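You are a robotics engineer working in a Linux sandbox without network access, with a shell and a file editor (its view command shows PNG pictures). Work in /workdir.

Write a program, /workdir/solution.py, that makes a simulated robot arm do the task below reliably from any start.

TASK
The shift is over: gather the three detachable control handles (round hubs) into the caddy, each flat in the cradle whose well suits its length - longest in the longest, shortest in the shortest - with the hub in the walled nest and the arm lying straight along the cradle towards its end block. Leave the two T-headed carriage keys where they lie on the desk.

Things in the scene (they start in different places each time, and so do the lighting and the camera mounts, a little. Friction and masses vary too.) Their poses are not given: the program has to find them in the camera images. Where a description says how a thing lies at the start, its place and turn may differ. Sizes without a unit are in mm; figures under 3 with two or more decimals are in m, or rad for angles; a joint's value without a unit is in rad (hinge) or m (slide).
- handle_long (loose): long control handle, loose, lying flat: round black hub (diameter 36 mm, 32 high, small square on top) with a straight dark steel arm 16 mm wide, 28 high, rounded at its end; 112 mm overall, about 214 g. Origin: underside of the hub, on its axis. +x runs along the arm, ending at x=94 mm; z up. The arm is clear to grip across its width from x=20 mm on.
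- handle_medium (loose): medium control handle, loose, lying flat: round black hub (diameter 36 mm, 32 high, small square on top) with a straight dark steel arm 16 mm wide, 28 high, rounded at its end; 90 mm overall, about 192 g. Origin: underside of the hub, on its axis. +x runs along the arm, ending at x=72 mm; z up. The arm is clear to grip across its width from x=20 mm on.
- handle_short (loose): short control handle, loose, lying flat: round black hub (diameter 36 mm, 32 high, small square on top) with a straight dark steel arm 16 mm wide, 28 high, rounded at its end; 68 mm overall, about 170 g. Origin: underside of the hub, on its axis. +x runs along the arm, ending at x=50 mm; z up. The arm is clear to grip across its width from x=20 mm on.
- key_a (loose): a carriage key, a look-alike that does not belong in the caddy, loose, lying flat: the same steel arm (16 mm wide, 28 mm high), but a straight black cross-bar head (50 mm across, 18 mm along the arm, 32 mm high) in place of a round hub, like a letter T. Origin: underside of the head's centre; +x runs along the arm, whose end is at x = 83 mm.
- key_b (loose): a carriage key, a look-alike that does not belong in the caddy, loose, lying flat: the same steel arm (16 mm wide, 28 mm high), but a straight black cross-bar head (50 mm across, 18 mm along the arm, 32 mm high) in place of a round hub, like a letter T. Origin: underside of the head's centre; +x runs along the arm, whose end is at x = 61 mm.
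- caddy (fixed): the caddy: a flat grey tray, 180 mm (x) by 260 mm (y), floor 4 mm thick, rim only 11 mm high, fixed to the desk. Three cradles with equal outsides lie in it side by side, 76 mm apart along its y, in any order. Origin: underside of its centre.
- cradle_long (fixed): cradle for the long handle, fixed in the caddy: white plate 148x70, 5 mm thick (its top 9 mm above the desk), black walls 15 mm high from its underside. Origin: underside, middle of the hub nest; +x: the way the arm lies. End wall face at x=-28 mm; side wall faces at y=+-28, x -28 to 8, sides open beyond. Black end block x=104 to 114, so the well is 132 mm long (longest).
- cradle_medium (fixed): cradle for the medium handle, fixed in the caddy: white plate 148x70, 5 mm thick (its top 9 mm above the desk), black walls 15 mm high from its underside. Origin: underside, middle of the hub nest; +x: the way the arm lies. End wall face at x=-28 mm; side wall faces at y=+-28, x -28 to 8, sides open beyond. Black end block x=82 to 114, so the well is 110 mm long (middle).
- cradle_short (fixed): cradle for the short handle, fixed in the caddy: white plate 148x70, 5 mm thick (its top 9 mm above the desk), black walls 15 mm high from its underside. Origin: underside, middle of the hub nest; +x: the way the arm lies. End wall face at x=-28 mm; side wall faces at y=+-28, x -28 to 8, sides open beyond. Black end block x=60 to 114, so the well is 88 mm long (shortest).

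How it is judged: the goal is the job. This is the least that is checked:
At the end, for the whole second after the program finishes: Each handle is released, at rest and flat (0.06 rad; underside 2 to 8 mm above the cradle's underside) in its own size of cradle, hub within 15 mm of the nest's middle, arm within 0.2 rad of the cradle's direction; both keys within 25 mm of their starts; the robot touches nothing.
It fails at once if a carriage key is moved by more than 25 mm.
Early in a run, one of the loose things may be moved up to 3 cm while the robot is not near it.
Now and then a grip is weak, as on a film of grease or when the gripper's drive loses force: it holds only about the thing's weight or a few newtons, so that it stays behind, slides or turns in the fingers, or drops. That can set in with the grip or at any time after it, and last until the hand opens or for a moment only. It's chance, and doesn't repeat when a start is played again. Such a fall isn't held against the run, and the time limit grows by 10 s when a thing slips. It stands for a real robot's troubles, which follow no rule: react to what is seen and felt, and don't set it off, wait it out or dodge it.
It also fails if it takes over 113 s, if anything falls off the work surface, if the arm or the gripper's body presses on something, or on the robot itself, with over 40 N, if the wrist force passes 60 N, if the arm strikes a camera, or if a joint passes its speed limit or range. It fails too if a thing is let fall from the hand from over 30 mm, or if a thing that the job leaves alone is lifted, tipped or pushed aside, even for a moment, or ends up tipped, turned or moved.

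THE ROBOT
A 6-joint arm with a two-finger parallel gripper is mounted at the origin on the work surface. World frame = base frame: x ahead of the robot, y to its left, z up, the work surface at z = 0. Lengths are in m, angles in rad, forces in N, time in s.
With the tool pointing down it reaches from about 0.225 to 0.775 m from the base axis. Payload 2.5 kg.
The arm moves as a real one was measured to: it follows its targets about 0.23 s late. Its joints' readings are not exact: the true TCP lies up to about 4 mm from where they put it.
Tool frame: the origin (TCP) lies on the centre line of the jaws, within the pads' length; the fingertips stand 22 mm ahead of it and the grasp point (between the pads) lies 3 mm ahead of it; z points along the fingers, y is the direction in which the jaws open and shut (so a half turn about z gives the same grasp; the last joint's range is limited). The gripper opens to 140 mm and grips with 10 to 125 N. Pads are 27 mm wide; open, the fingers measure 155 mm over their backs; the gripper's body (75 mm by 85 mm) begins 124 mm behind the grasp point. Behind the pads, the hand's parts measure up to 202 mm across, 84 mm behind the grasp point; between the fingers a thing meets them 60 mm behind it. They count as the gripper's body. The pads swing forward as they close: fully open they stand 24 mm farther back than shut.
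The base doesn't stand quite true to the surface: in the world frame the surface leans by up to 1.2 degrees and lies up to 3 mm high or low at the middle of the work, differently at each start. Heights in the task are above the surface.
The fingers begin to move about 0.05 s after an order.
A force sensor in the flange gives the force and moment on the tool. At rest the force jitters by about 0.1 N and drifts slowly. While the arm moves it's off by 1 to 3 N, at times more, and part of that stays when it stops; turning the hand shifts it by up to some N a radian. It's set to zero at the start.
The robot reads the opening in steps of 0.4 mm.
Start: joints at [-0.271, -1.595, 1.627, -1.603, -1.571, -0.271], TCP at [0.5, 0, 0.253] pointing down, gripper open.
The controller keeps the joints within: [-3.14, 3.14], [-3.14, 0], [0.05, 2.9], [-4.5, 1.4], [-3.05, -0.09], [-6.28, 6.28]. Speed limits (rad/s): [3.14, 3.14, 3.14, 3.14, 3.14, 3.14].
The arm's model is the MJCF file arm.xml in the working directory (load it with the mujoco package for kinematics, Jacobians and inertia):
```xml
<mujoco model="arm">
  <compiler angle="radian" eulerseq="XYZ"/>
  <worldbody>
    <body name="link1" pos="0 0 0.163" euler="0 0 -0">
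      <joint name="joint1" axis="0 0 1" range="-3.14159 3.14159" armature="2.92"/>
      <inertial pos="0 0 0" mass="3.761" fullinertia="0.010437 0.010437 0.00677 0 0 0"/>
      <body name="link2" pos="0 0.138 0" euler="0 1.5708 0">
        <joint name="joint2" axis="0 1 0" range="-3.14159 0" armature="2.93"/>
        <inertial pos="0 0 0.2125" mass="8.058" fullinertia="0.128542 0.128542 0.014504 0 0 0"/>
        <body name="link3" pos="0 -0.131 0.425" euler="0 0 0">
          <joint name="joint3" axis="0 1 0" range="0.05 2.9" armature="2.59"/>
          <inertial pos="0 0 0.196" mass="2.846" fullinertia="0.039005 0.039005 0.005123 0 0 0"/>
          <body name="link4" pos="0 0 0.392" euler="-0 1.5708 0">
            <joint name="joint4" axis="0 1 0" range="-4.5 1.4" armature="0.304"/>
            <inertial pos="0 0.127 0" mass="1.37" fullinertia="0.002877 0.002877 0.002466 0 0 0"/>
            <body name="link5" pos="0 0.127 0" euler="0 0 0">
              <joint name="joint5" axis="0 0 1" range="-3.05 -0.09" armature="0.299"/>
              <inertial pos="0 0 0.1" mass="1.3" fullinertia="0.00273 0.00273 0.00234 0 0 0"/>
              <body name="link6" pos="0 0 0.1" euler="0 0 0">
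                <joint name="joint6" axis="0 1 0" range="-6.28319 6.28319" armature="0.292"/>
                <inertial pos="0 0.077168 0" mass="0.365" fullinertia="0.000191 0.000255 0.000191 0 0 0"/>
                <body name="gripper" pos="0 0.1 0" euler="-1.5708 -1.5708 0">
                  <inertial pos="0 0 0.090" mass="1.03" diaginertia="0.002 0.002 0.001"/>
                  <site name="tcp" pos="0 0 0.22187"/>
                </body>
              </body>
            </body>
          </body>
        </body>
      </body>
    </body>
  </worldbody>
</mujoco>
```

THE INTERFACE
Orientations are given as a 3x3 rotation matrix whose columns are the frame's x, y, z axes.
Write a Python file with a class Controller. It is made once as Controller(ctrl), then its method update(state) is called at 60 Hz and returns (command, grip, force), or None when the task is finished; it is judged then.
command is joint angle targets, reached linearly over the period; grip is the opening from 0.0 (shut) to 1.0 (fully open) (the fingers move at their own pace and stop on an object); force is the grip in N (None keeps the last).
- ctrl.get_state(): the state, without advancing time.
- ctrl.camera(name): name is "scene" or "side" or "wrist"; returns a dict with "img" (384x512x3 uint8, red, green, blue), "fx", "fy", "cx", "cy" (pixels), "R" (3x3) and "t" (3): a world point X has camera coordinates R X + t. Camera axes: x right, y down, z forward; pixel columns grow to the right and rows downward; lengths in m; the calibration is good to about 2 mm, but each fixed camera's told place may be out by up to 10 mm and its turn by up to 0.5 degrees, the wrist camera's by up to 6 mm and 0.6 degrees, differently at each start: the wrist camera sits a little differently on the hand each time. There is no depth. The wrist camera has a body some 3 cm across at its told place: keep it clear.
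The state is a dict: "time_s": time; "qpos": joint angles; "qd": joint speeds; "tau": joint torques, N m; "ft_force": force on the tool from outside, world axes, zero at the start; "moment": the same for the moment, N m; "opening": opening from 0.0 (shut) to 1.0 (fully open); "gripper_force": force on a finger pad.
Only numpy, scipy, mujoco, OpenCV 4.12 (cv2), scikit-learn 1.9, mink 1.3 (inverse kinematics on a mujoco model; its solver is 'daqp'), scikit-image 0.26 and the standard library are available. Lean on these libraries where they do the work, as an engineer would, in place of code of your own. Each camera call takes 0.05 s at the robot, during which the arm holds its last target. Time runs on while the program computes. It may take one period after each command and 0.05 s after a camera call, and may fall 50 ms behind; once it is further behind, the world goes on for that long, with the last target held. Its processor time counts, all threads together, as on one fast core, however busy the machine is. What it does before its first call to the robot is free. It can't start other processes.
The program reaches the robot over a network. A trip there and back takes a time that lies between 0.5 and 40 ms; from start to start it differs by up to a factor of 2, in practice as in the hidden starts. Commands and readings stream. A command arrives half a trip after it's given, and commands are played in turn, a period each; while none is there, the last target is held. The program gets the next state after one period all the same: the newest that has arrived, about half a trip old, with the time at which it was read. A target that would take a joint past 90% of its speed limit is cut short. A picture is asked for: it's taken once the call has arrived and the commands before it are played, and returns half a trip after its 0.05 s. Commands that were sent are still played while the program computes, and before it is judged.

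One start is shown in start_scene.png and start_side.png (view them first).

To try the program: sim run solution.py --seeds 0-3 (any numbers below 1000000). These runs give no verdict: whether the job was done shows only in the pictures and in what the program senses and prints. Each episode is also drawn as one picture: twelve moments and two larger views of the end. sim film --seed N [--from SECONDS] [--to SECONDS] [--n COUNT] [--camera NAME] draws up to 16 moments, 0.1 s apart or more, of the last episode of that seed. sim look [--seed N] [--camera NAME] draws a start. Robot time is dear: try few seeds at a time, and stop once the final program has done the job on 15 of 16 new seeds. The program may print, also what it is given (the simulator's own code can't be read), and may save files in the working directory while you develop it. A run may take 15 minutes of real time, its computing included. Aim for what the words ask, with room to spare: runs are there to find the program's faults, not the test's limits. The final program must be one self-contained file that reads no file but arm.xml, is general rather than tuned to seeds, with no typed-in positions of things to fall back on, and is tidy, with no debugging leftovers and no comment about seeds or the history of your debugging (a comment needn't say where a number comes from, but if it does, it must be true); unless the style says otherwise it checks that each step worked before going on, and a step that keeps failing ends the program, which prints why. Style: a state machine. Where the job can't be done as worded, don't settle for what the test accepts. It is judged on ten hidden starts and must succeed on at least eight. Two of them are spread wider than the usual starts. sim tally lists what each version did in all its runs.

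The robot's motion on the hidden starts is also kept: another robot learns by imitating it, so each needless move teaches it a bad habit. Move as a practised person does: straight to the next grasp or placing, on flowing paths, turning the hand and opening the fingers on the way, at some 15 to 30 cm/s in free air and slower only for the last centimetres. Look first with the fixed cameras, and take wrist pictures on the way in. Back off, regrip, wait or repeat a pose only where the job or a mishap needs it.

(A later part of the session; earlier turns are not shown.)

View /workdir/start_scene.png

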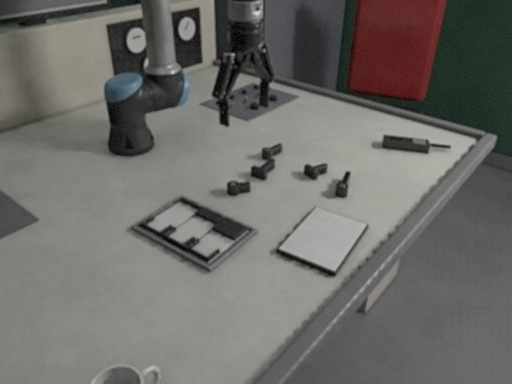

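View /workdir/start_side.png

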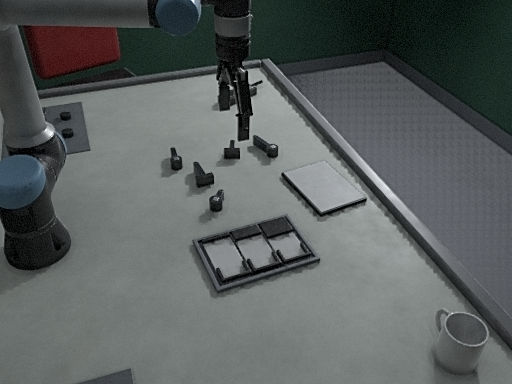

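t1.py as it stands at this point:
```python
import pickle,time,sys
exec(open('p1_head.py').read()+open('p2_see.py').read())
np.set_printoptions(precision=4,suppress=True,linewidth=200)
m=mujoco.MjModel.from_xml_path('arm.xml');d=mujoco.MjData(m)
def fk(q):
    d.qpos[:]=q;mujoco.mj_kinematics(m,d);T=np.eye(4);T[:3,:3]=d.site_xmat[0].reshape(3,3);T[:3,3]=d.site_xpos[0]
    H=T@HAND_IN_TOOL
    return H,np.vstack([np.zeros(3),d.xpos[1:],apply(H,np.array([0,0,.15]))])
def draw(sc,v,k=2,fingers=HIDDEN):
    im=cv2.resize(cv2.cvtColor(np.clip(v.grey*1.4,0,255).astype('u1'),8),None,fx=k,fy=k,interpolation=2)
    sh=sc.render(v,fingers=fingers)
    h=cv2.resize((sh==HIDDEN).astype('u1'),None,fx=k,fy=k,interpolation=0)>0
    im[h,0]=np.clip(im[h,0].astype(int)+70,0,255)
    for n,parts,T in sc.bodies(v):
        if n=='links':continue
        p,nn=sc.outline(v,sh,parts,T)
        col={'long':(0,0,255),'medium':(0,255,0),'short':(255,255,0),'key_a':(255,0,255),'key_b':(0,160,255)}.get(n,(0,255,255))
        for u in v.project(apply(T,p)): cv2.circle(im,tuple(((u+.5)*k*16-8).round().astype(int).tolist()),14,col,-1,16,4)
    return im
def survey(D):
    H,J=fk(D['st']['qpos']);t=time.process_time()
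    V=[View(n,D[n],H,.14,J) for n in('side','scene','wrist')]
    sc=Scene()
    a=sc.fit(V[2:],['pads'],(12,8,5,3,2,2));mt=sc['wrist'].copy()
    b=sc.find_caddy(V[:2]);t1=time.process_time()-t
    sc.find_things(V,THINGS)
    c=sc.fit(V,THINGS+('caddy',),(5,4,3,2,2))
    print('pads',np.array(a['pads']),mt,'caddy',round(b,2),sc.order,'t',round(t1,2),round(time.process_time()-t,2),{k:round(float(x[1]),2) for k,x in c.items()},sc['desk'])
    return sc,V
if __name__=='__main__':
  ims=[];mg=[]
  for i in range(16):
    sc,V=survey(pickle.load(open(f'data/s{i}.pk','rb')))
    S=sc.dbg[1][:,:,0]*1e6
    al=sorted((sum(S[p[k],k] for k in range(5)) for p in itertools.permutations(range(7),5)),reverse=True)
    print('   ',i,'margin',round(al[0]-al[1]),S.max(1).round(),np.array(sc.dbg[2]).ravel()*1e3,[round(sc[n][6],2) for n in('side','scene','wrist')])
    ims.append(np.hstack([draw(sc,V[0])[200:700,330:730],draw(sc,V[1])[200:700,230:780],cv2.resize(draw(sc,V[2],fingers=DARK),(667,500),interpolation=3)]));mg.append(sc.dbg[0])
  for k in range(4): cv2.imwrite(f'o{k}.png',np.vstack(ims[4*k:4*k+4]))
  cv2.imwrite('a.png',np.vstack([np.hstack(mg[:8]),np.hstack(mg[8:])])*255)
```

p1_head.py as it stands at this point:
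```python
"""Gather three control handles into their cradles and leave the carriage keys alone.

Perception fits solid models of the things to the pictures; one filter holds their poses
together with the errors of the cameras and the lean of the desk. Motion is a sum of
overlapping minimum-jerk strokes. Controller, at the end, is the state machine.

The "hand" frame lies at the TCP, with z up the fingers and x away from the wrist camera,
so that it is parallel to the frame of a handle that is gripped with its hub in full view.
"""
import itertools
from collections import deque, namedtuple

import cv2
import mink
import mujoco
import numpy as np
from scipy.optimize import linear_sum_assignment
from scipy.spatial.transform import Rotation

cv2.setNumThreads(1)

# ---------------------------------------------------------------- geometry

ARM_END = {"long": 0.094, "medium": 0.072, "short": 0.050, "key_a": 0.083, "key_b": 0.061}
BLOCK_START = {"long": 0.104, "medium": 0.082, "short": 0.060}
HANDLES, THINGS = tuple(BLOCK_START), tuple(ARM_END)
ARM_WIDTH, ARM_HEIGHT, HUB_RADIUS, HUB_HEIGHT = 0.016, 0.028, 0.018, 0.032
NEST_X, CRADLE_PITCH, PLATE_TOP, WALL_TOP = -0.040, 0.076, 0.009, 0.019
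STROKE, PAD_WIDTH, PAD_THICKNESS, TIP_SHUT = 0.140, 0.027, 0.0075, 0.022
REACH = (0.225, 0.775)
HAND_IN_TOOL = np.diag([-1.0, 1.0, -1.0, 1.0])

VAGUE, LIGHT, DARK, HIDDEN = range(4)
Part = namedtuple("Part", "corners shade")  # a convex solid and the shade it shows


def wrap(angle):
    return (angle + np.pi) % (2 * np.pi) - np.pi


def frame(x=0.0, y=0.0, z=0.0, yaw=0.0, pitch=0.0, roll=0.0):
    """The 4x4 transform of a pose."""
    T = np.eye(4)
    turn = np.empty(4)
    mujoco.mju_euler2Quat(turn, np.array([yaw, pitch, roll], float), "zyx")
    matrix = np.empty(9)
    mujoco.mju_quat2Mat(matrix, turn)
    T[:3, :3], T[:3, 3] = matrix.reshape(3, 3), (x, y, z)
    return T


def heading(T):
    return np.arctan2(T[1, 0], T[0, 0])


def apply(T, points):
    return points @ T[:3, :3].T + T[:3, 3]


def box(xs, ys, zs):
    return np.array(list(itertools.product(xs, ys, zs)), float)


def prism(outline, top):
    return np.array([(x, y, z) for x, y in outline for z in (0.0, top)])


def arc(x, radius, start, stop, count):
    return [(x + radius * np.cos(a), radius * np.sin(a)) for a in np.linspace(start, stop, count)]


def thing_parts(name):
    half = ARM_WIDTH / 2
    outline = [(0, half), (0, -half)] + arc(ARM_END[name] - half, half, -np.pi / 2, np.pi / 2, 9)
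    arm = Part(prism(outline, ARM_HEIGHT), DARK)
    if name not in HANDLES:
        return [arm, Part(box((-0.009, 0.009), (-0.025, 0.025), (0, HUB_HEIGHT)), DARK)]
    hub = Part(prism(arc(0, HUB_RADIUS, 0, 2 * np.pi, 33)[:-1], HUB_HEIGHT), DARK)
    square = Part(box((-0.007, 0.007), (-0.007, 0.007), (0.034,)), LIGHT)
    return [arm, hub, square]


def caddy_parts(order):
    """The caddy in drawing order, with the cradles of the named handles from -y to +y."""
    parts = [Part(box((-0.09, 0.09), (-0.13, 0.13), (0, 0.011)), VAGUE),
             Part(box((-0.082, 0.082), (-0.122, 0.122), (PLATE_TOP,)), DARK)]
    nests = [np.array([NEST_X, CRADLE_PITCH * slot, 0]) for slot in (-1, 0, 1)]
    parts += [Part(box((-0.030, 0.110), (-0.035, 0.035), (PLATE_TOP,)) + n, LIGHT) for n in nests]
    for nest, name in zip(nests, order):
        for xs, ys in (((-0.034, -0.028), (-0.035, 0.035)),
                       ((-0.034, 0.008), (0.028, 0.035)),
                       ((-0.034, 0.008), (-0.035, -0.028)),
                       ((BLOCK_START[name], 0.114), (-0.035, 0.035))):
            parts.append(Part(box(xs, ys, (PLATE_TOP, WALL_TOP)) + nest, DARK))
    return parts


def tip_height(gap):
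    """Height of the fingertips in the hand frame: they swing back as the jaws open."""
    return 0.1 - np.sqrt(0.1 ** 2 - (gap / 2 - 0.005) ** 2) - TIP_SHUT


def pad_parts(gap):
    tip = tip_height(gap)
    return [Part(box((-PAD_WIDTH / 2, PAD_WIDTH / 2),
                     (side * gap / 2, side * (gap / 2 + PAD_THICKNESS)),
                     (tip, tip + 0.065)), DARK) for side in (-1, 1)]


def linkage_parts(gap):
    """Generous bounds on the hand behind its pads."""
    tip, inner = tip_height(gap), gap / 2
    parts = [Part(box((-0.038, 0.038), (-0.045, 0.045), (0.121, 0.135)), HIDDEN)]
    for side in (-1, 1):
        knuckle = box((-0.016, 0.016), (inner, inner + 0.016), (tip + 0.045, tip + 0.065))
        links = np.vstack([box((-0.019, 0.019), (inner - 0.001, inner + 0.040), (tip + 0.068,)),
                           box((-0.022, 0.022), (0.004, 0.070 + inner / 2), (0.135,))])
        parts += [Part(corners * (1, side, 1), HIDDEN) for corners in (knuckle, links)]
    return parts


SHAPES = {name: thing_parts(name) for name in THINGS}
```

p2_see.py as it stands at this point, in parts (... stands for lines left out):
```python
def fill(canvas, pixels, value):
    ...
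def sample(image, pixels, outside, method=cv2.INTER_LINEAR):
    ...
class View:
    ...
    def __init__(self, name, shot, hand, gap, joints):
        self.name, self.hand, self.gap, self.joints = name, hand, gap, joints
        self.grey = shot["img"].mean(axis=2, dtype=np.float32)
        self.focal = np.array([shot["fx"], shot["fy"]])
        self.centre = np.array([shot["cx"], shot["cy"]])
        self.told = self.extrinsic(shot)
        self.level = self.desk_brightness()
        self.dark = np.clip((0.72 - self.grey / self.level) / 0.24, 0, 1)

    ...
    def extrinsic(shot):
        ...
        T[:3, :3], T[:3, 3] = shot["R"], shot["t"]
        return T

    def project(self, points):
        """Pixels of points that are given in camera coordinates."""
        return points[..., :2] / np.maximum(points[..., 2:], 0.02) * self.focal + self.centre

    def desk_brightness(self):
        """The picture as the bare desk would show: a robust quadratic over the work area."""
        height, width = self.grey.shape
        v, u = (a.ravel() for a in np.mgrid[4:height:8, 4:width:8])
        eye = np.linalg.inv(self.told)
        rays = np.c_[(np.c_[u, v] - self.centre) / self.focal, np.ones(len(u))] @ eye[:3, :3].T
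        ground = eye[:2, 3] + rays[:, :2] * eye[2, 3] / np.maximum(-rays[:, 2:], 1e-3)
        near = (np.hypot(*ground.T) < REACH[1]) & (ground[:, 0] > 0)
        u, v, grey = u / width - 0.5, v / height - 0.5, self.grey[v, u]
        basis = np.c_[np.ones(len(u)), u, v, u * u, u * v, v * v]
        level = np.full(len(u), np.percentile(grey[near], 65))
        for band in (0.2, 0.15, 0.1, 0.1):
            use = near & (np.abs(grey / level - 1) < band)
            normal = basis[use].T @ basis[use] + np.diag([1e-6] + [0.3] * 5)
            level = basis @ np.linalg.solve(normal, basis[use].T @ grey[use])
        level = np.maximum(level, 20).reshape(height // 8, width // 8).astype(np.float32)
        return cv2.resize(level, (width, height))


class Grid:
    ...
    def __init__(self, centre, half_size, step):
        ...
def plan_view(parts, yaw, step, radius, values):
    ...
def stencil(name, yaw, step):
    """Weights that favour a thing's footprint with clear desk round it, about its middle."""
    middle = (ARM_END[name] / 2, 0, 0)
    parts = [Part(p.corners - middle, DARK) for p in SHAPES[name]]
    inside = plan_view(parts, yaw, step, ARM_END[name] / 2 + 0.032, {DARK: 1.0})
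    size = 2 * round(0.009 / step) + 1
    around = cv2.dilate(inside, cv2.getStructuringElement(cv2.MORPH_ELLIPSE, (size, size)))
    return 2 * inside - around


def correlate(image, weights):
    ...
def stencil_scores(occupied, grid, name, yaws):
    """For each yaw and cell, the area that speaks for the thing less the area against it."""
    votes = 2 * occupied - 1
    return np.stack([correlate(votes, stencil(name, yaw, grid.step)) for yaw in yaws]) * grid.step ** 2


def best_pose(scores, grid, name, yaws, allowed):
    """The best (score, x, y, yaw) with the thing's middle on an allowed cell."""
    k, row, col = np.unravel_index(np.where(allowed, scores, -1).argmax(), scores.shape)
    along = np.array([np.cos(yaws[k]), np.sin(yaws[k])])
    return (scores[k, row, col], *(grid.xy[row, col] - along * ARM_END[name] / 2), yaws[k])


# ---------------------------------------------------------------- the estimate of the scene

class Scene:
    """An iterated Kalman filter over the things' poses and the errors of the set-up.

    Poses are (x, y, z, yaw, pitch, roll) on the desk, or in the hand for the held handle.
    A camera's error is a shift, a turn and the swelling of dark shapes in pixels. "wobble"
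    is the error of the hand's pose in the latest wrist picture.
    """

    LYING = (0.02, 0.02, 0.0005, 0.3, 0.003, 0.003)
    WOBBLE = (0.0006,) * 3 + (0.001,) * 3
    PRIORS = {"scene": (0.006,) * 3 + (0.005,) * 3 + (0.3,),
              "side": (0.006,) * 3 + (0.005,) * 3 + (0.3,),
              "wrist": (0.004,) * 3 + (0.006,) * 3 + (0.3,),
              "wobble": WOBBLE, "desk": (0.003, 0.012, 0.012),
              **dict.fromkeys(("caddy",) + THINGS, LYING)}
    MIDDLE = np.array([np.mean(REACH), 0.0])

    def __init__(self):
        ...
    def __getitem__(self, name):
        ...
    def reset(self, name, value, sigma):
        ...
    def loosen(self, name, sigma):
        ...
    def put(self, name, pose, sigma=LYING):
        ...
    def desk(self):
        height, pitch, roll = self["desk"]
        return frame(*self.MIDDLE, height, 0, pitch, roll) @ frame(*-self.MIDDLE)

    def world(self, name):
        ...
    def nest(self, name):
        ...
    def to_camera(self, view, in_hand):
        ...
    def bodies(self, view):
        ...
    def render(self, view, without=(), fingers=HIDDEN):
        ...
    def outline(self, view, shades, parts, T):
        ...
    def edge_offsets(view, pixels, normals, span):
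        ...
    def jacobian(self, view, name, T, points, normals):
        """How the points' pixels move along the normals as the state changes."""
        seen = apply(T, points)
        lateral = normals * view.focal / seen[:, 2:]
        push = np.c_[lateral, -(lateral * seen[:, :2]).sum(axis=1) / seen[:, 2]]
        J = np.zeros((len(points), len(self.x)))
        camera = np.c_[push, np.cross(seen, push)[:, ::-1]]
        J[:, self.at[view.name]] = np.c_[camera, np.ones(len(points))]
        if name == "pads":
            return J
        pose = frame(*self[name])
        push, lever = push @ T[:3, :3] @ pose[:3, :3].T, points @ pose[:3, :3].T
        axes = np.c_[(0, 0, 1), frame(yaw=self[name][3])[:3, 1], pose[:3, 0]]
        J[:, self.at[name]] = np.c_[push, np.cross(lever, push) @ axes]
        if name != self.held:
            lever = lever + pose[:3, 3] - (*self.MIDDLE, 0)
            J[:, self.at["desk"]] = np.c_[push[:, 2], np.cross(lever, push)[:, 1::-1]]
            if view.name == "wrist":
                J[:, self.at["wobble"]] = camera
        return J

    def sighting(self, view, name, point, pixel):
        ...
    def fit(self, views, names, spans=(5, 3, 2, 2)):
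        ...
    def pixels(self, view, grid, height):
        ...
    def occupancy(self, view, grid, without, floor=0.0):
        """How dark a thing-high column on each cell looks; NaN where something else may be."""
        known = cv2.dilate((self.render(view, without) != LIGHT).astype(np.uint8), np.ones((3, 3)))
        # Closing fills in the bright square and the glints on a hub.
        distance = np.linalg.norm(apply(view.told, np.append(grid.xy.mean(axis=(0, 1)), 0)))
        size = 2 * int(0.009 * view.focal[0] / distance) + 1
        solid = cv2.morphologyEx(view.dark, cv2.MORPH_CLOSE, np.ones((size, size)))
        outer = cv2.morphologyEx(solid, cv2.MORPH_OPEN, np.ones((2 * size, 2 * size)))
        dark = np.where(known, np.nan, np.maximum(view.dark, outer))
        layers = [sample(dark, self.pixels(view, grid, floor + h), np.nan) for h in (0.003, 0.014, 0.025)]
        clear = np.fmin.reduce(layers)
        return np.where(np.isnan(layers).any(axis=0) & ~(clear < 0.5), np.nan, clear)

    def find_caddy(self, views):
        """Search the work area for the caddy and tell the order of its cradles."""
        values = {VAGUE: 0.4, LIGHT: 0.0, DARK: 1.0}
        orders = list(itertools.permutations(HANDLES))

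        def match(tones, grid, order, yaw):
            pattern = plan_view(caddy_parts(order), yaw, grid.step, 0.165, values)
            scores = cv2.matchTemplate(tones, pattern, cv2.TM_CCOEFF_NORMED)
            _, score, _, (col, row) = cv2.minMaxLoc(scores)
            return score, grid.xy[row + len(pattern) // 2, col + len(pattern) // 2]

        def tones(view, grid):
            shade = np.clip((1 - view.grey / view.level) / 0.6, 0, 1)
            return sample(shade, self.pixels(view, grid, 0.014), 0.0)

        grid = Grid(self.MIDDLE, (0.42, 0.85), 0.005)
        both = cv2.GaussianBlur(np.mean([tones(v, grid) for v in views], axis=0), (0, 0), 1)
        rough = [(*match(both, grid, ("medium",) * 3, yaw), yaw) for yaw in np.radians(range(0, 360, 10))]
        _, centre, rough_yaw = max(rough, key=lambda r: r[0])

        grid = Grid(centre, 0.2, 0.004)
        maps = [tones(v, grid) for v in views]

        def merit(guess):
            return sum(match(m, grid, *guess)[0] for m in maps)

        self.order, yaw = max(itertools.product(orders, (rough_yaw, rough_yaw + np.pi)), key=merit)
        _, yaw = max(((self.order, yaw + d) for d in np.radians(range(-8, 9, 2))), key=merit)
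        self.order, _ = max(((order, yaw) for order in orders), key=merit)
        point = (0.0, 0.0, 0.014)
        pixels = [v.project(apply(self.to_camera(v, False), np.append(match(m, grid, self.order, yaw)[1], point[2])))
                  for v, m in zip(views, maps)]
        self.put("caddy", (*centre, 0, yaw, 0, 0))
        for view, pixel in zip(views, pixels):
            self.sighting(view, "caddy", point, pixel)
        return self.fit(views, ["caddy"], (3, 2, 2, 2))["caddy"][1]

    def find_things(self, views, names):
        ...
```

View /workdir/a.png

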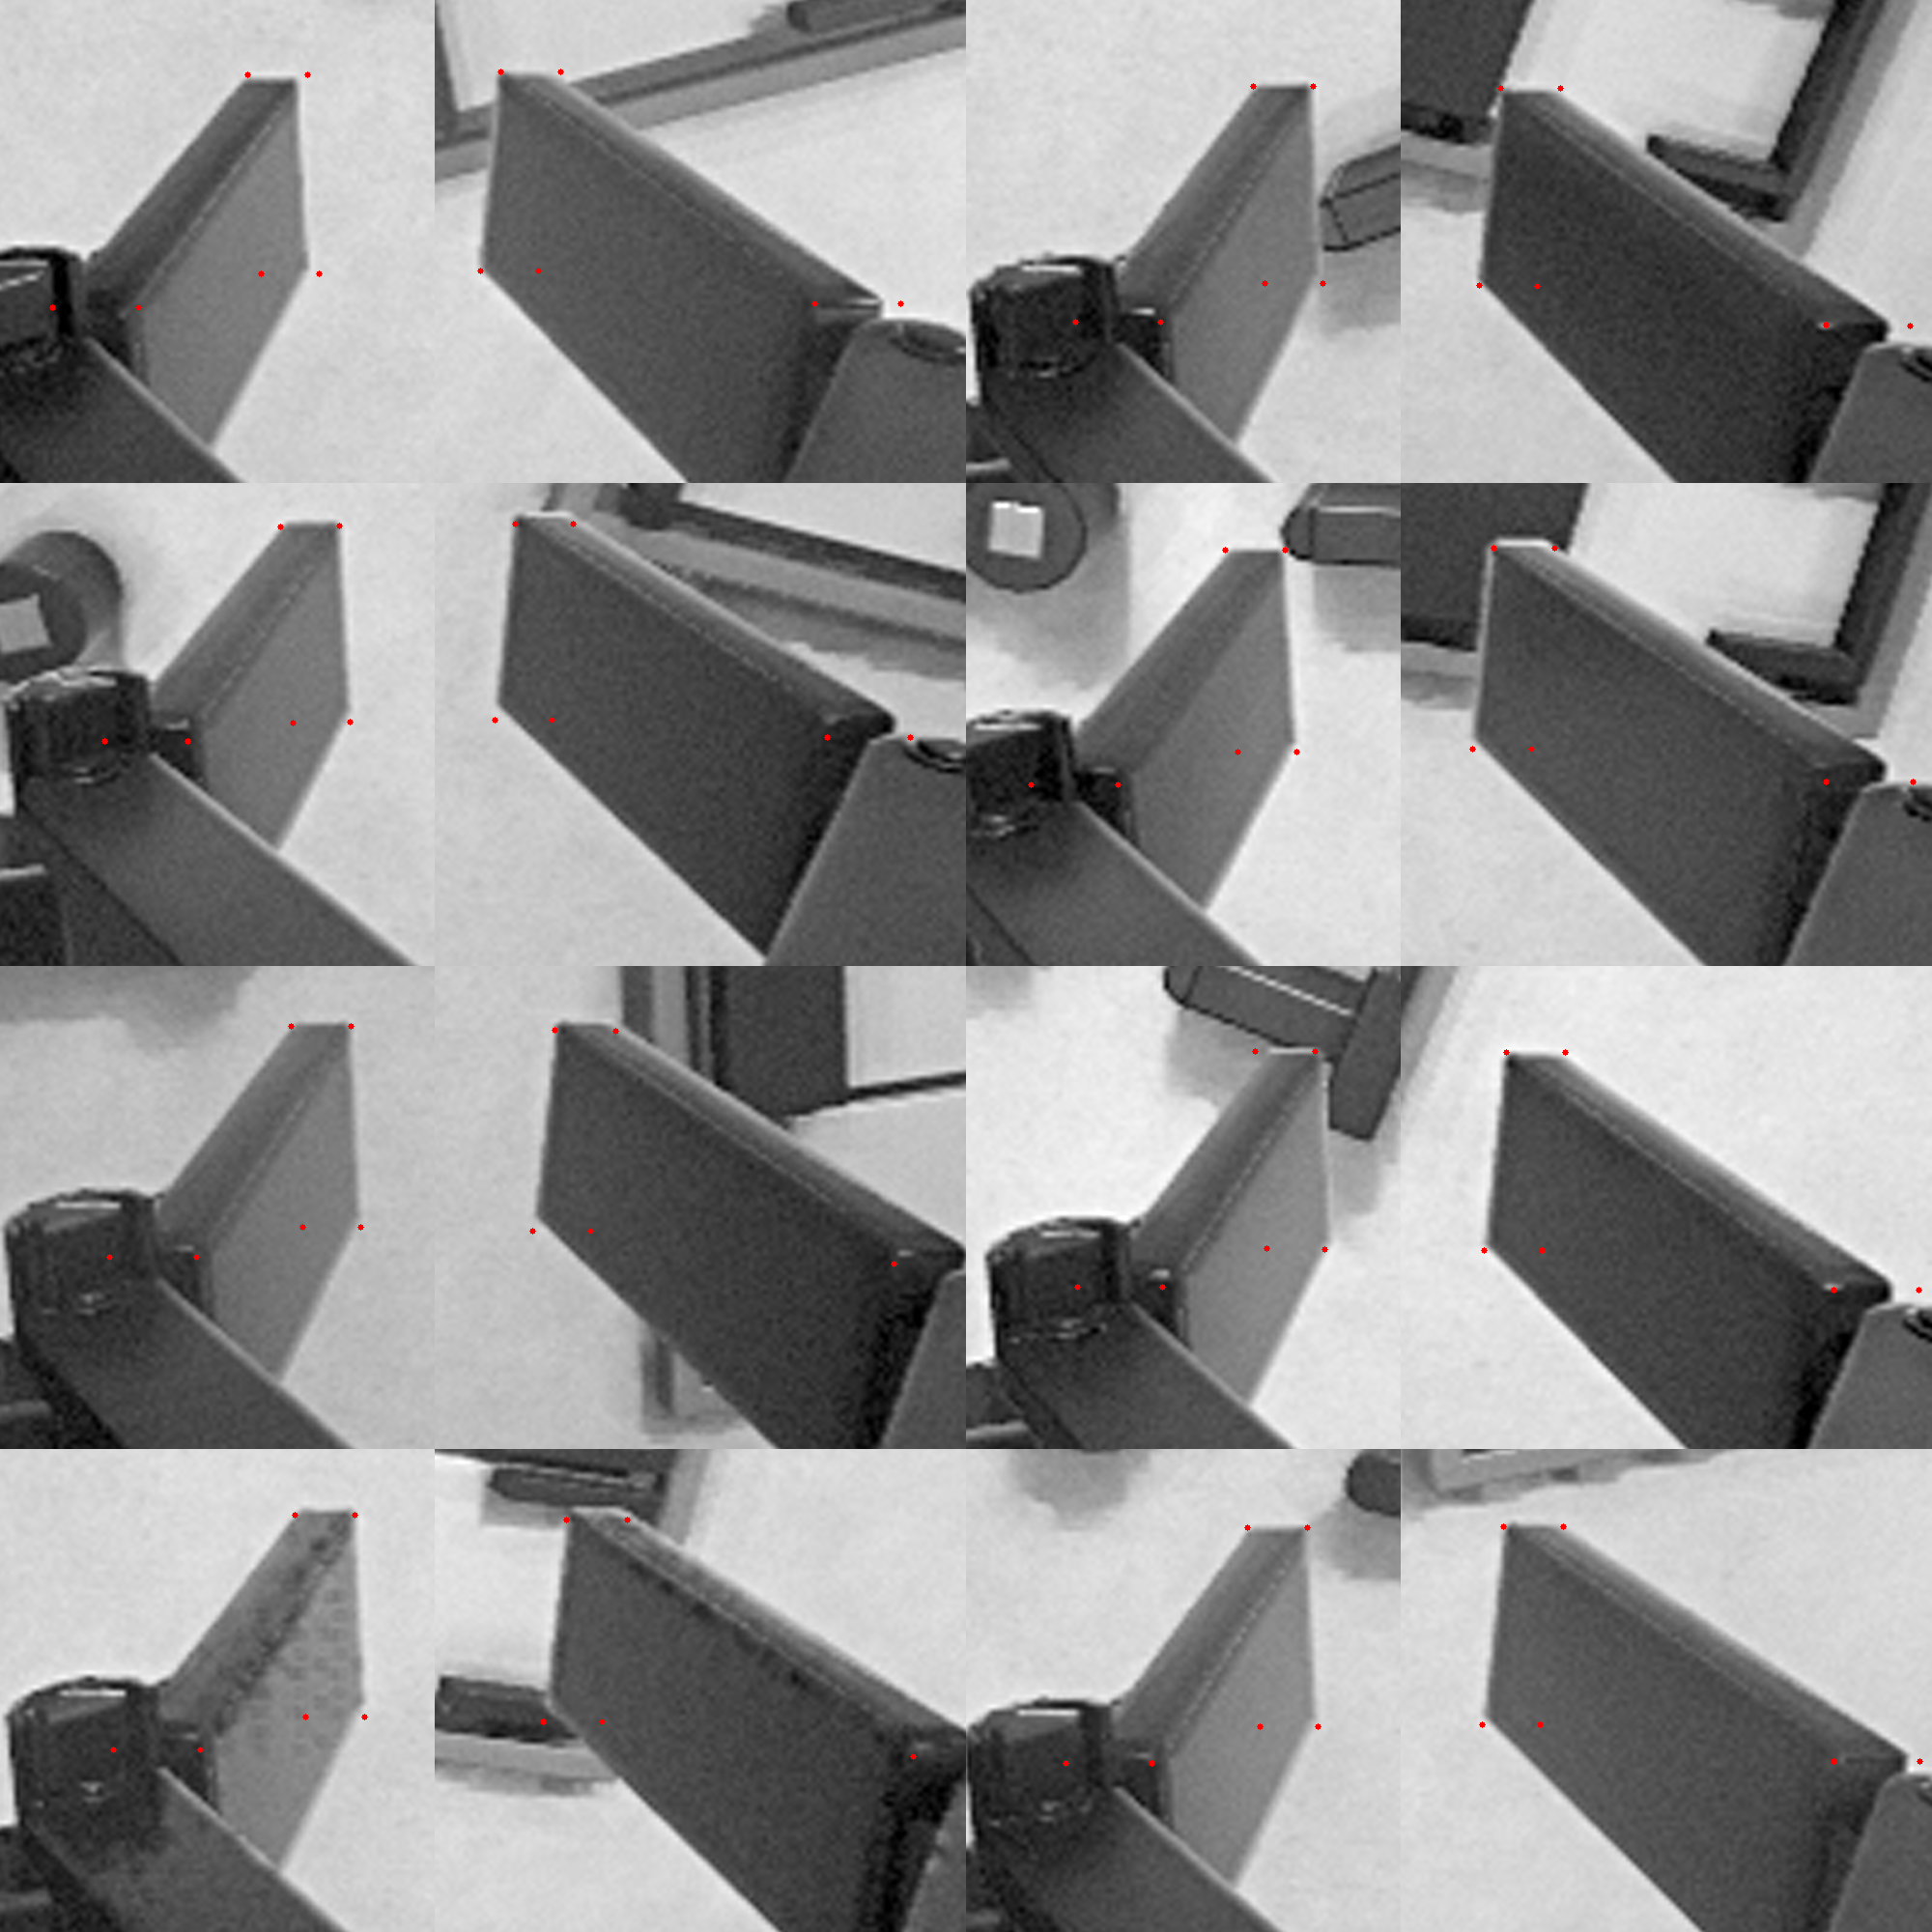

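```bash
cd /workdir; python - <<'E'
import re
s=open('p1_head.py').read()
a=s.index('def pad_parts');b=s.index('SHAPES =')
s=s[:a]+'''def pad_parts(gap):
    """The pads as they show: their backs are rounded, so they look thinner than they are."""
    tip = tip_height(gap)
    return [Part(box((-PAD_WIDTH / 2, PAD_WIDTH / 2), (side * gap / 2, side * (gap / 2 + 0.006)),
                     (tip, tip + 0.065)), DARK) for side in (-1, 1)]


def linkage_parts(gap):
    """Bounds on the hand behind its pads."""
    tip, inner = tip_height(gap), gap / 2
    knuckle = box((-0.018, 0.018), (inner + 0.002, inner + 0.016), (tip + 0.060, tip + 0.075))
    links = np.vstack([box((-0.018, 0.018), (inner + 0.001, inner + 0.014), (tip + 0.070,)),
                       box((-0.014, 0.014), (inner + 0.034,), (tip + 0.073,)),
                       box((-0.020, 0.020), (0.005, 0.055 + inner / 2), (tip + 0.165 - inner / 3,))])
    palm = box((-0.022, 0.022), (-0.045, 0.045), (0.135, 0.150))
    return [Part(palm, HIDDEN)] + [Part(corners * (1, side, 1), HIDDEN)
                                   for corners in (knuckle, links) for side in (-1, 1)]


'''+s[b:]
open('p1_head.py','w').write(s)
s=open('p2_see.py').read()
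s=s.replace('''    return 2 * inside - around
''','''    return 3 * inside - around, inside.sum()
''')
s=s.replace('''    votes = 2 * occupied - 1
    return np.stack([correlate(votes, stencil(name, yaw, grid.step)) for yaw in yaws]) * grid.step ** 2
''','''    stencils = [stencil(name, yaw, grid.step) for yaw in yaws]
    return np.stack([correlate(occupied, weights) - area for weights, area in stencils]) * grid.step ** 2
''')
a=s.index('        # Closing fills');b=s.index('        layers =')
s=s[:a]+'''        dark = np.where(known, np.nan, view.solid)
'''+s[b:]
s=s.replace('''        self.dark = np.clip((0.72 - self.grey / self.level) / 0.24, 0, 1)
''','''        self.solid = self.darkness()
''')
s=s.replace('''    def desk_brightness(self):''','''    def darkness(self):
        """From 0 (desk or shadow) to 1 (a dark thing), with squares and glints filled in."""
        dark = np.clip((0.76 - self.grey / self.level) / 0.22, 0, 1)
        side = 0.022 * self.focal[0] / np.linalg.norm(self.told[:3, :3].T @ self.told[:3, 3] + (*MIDDLE, 0))
        _, labels, stats, _ = cv2.connectedComponentsWithStats((dark < 0.7).astype(np.uint8), connectivity=4)
        hole = stats[:, cv2.CC_STAT_AREA] < 1.5 * side ** 2
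        hole[0] = False
        return np.where(hole[labels], 1, dark)

    def desk_brightness(self):''')
s=s.replace("    MIDDLE = np.array([np.mean(REACH), 0.0])\n","").replace("self.MIDDLE","MIDDLE")
s=s.replace('''    def find_caddy(''','''    def find_pads(self, view):
        """Learn how the wrist camera sits on the hand from where it sees the pads."""
        shades = self.render(view, fingers=DARK)
        points, normals = self.outline(view, shades, pad_parts(view.gap), self.to_camera(view, True))
        seen = apply(self.to_camera(view, True), points)
        steps = np.arange(-0.0084, 0.0085, 0.0007)
        shifts = box(steps, steps, steps[::2])
        pixels = view.project(seen + shifts[:, None])
        tone = np.log(view.grey + 10)
        contrast = sample(tone, pixels + 1.5 * normals, 0.0) - sample(tone, pixels - 1.5 * normals, 0.0)
        self["wrist"][:3] = shifts[contrast.clip(0, 0.4).sum(axis=1).argmax()]
        return self.fit([view], ["pads"], (3, 2, 2))["pads"][1]

    def find_caddy(''')
open('p2_see.py','w').write(s)
s=open('p1_head.py').read()
s=s.replace("HAND_IN_TOOL =","MIDDLE = np.array([np.mean(REACH), 0.0])\nHAND_IN_TOOL =")
open('p1_head.py','w').write(s)
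s=open('t1.py').read()
s=s.replace("sc.fit(V[2:],['pads'],(12,8,5,3,2,2))","sc.find_pads(V[2])").replace("np.array(a['pads'])","round(a,2)").replace("[round(sc[n][6],2) for n in('side','scene','wrist')]","sc['wrist']")
open('t1.py','w').write(s)
E
python t1.py
```

View /workdir/o2.png

```text
pads 0.89 [-0.0032  0.0036 -0.0018 -0.0014 -0.0018 -0.0007 -0.3184] caddy 1.0 ('medium', 'short', 'long') t 0.22 1.38 {'long': 0.94, 'medium': 0.92, 'short': 0.9, 'key_a': 0.87, 'key_b': 0.91, 'caddy': 0.95} [-0.0009  0.0159  0.0004]
    0 margin 134 [1408. 1292.  977.  953. 1254.  819.  322.] [ 0.  0.  3.  0. -3.  9.] [-0.0031  0.0035 -0.0018 -0.0015 -0.0021 -0.0016 -0.2869]
pads 0.7 [ 0.0022  0.0048 -0.0015 -0.0006 -0.0017 -0.0011 -0.1756] caddy 0.92 ('short', 'long', 'medium') t 0.17 1.3 {'long': 0.97, 'medium': 0.94, 'short': 0.92, 'key_a': 0.87, 'key_b': 0.95, 'caddy': 0.94} [0.0002 0.0026 0.0134]
    1 margin 343 [1030.  994. 1393. 1360. 1109.  360.  687.] [ 0.  0. -3.  6.  3.  0.] [ 0.0025  0.0052 -0.0017 -0.0021 -0.0035  0.0006 -0.1658]
pads 0.74 [ 0.0013  0.0056 -0.0009  0.0009 -0.     -0.0008 -0.2058] caddy 0.92 ('medium', 'long', 'short') t 0.16 1.25 {'long': 0.93, 'medium': 0.92, 'short': 0.86, 'key_a': 0.97, 'key_b': 0.89, 'caddy': 0.93} [-0.002  -0.0036  0.0125]
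    2 margin 337 [1025. 1080. 1351. 1024. 1255.  688.  673.] [ 0.  0. -9.  0. -6. -6.] [ 0.0015  0.0054 -0.0005  0.0039  0.0004 -0.0007 -0.2337]
pads 0.6 [ 0.0009  0.0029 -0.0032 -0.0042 -0.0023 -0.0002 -0.1726] caddy 0.9 ('long', 'medium', 'short') t 0.18 1.39 {'long': 0.94, 'medium': 0.9, 'short': 0.95, 'key_a': 0.95, 'key_b': 0.92, 'caddy': 0.91} [-0.0023 -0.0184  0.0026]
    3 margin 165 [1022. 1424. 1016. 1324.  671.  677.  811.] [ 0.  0. -3.  3. -3. 12.] [ 0.002   0.0029 -0.0033 -0.0022 -0.0069  0.0008 -0.2742]
pads 0.89 [ 0.0021 -0.0028  0.0007  0.002  -0.0002 -0.0002 -0.2782] caddy 0.94 ('short', 'long', 'medium') t 0.18 1.35 {'long': 0.95, 'medium': 0.97, 'short': 0.93, 'key_a': 0.89, 'key_b': 0.89, 'caddy': 0.94} [-0.0008 -0.0013  0.0162]
    4 margin 66 [ 930.  983. 1387. 1390. 1227.  439.  916.] [ 0.  0.  0. -3.  3.  6.] [ 0.0026 -0.0029  0.0004  0.0046 -0.0021 -0.0002 -0.1647]
pads 0.72 [ 0.0007 -0.0009  0.0034  0.0002 -0.0006 -0.0014 -0.0993] caddy 0.91 ('medium', 'short', 'long') t 0.17 1.32 {'long': 0.95, 'medium': 0.89, 'short': 0.92, 'key_a': 0.97, 'key_b': 0.96, 'caddy': 0.95} [ 0.0015  0.0138 -0.0025]
    5 margin 501 [1039. 1437. 1262. 1107. 1043.  515.  366.] [ 0.  0.  0. -3.  6.  0.] [ 0.0009 -0.0007  0.0033 -0.0011 -0.0021 -0.0003 -0.1871]
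pads 0.76 [ 0.0027  0.0025 -0.0057 -0.0011 -0.0015 -0.0013 -0.2665] caddy 0.78 ('medium', 'long', 'short') t 0.17 1.37 {'long': 0.88, 'medium': 0.94, 'short': 0.92, 'key_a': 0.88, 'key_b': 0.96, 'caddy': 0.93} [0.0012 0.0093 0.0046]
    6 margin 8 [1596. 1001. 1066. 1096.  685.  280.  677.] [ 0.  0. -3.  0. -3.  0.] [ 0.0026  0.0023 -0.0057 -0.0008 -0.0011 -0.0023 -0.2701]
pads 0.88 [-0.0009  0.0022 -0.0032 -0.0004  0.0006 -0.0001 -0.1874] caddy 0.94 ('long', 'medium', 'short') t 0.17 1.3 {'long': 0.92, 'medium': 0.86, 'short': 0.92, 'key_a': 0.99, 'key_b': 0.97, 'caddy': 0.95} [-0.0006 -0.0047  0.0141]
    7 margin 477 [1094. 1469. 1196.  984. 1182.  560.  376.] [ 0.  0. -6.  0.  0. -9.] [-0.0012  0.0021 -0.0031 -0.0019  0.0015 -0.0007 -0.1892]
pads 0.71 [-0.0015  0.0033 -0.0034  0.0027  0.0006 -0.0009 -0.2171] caddy 0.92 ('medium', 'long', 'short') t 0.17 1.3 {'long': 0.97, 'medium': 0.97, 'short': 0.98, 'key_a': 0.99, 'key_b': 0.84, 'caddy': 0.94} [-0.0023  0.0053 -0.004 ]
    8 margin 186 [1091.  827. 1225.  944.  981.  416.  641.] [ 0.  0.  3. -3. -6. 12.] [-0.0012  0.003  -0.0031  0.005   0.0003 -0.0017 -0.2625]
pads 0.91 [ 0.0028  0.0016 -0.0026  0.0023  0.0006 -0.0007 -0.1207] caddy 0.97 ('short', 'medium', 'long') t 0.17 1.31 {'long': 0.96, 'medium': 0.91, 'short': 0.94, 'key_a': 0.75, 'key_b': 0.93, 'caddy': 0.97} [-0.0009  0.0082 -0.0049]
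    9 margin 531 [ 991. 1116. 1468. 1151. 1337.  388.  460.] [ 0.  0.  6.  0. 12. -3.] [ 0.0025  0.0021 -0.0025  0.0027  0.0025  0.0025 -0.1649]
pads 0.9 [ 0.0025  0.0054  0.0015  0.0014  0.0008 -0.0003 -0.2443] caddy 0.91 ('long', 'short', 'medium') t 0.17 1.27 {'long': 0.91, 'medium': 0.95, 'short': 0.94, 'key_a': 0.92, 'key_b': 0.99, 'caddy': 0.92} [-0.0029 -0.0059 -0.008 ]
    10 margin 340 [1362. 1148.  941. 1051. 1210.  363.  601.] [0. 0. 3. 0. 6. 9.] [ 0.003   0.0053  0.0017  0.0042 -0.0003  0.0004 -0.2682]
pads 0.68 [-0.0036  0.0046  0.0015 -0.0012 -0.0013 -0.0005 -0.0848] caddy 0.89 ('medium', 'long', 'short') t 0.17 1.3 {'long': 0.91, 'medium': 0.95, 'short': 0.97, 'key_a': 0.92, 'key_b': 0.95, 'caddy': 0.91} [-0.      0.0108  0.0077]
    11 margin 532 [ 974. 1142. 1301. 1042. 1413.  271.  246.] [  0.   0.  -3.   0.  -3. -12.] [-0.0036  0.004   0.0018 -0.0018 -0.0012 -0.0029 -0.2006]
pads 0.98 [-0.0004  0.0004 -0.0045  0.0028  0.0002  0.     -0.4584] caddy 0.92 ('medium', 'short', 'long') t 0.18 1.35 {'long': 0.97, 'medium': 0.91, 'short': 0.86, 'key_a': 0.88, 'key_b': 0.9, 'caddy': 0.93} [-0.0003 -0.0131 -0.0108]
    12 margin 94 [1407.  948. 1206. 1126.  990.  297.  854.] [0. 0. 3. 0. 3. 6.] [ 0.0004  0.0006 -0.0048  0.0035 -0.0034  0.0008 -0.3727]
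pads 0.86 [ 0.0037  0.002  -0.0045  0.0012 -0.0008 -0.0011 -0.2502] caddy 0.96 ('short', 'medium', 'long') t 0.17 1.32 {'long': 0.96, 'medium': 0.94, 'short': 0.94, 'key_a': 0.93, 'key_b': 0.99, 'caddy': 0.95} [-0.0007  0.0073  0.0028]
    13 margin 121 [1490.  987. 1250. 1427.  943.  514.  866.] [0. 0. 3. 0. 6. 6.] [ 0.0039  0.0025 -0.0048  0.001  -0.0021  0.0011 -0.2244]
pads 0.96 [ 0.0018  0.0036 -0.0008  0.     -0.001  -0.0003 -0.3088] caddy 0.97 ('medium', 'long', 'short') t 0.16 1.3 {'long': 0.94, 'medium': 0.97, 'short': 0.95, 'key_a': 0.9, 'key_b': 0.99, 'caddy': 0.97} [-0.0004 -0.0111 -0.0055]
    14 margin 415 [1400. 1141.  924. 1216. 1007.  286.  253.] [0. 0. 3. 3. 6. 6.] [ 0.0027  0.0037 -0.0011  0.003  -0.0044  0.0008 -0.2367]
pads 0.73 [-0.0049  0.0016 -0.0047 -0.0006 -0.0014 -0.001  -0.3177] caddy 0.95 ('short', 'long', 'medium') t 0.18 1.28 {'long': 0.93, 'medium': 0.88, 'short': 0.97, 'key_a': 0.89, 'key_b': 0.97, 'caddy': 0.95} [-0.0026 -0.0003  0.017 ]
    15 margin 571 [ 992. 1463. 1150. 1214. 1372.  319.  199.] [ 0.  0. -3.  0. -6.  3.] [-0.0044  0.0013 -0.0047 -0.0002 -0.0037 -0.0025 -0.2982]
[ WARN:0@22.313] global loadsave.cpp:1063 imwrite_ Unsupported depth image for selected encoder is fallbacked to CV_8U.
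```

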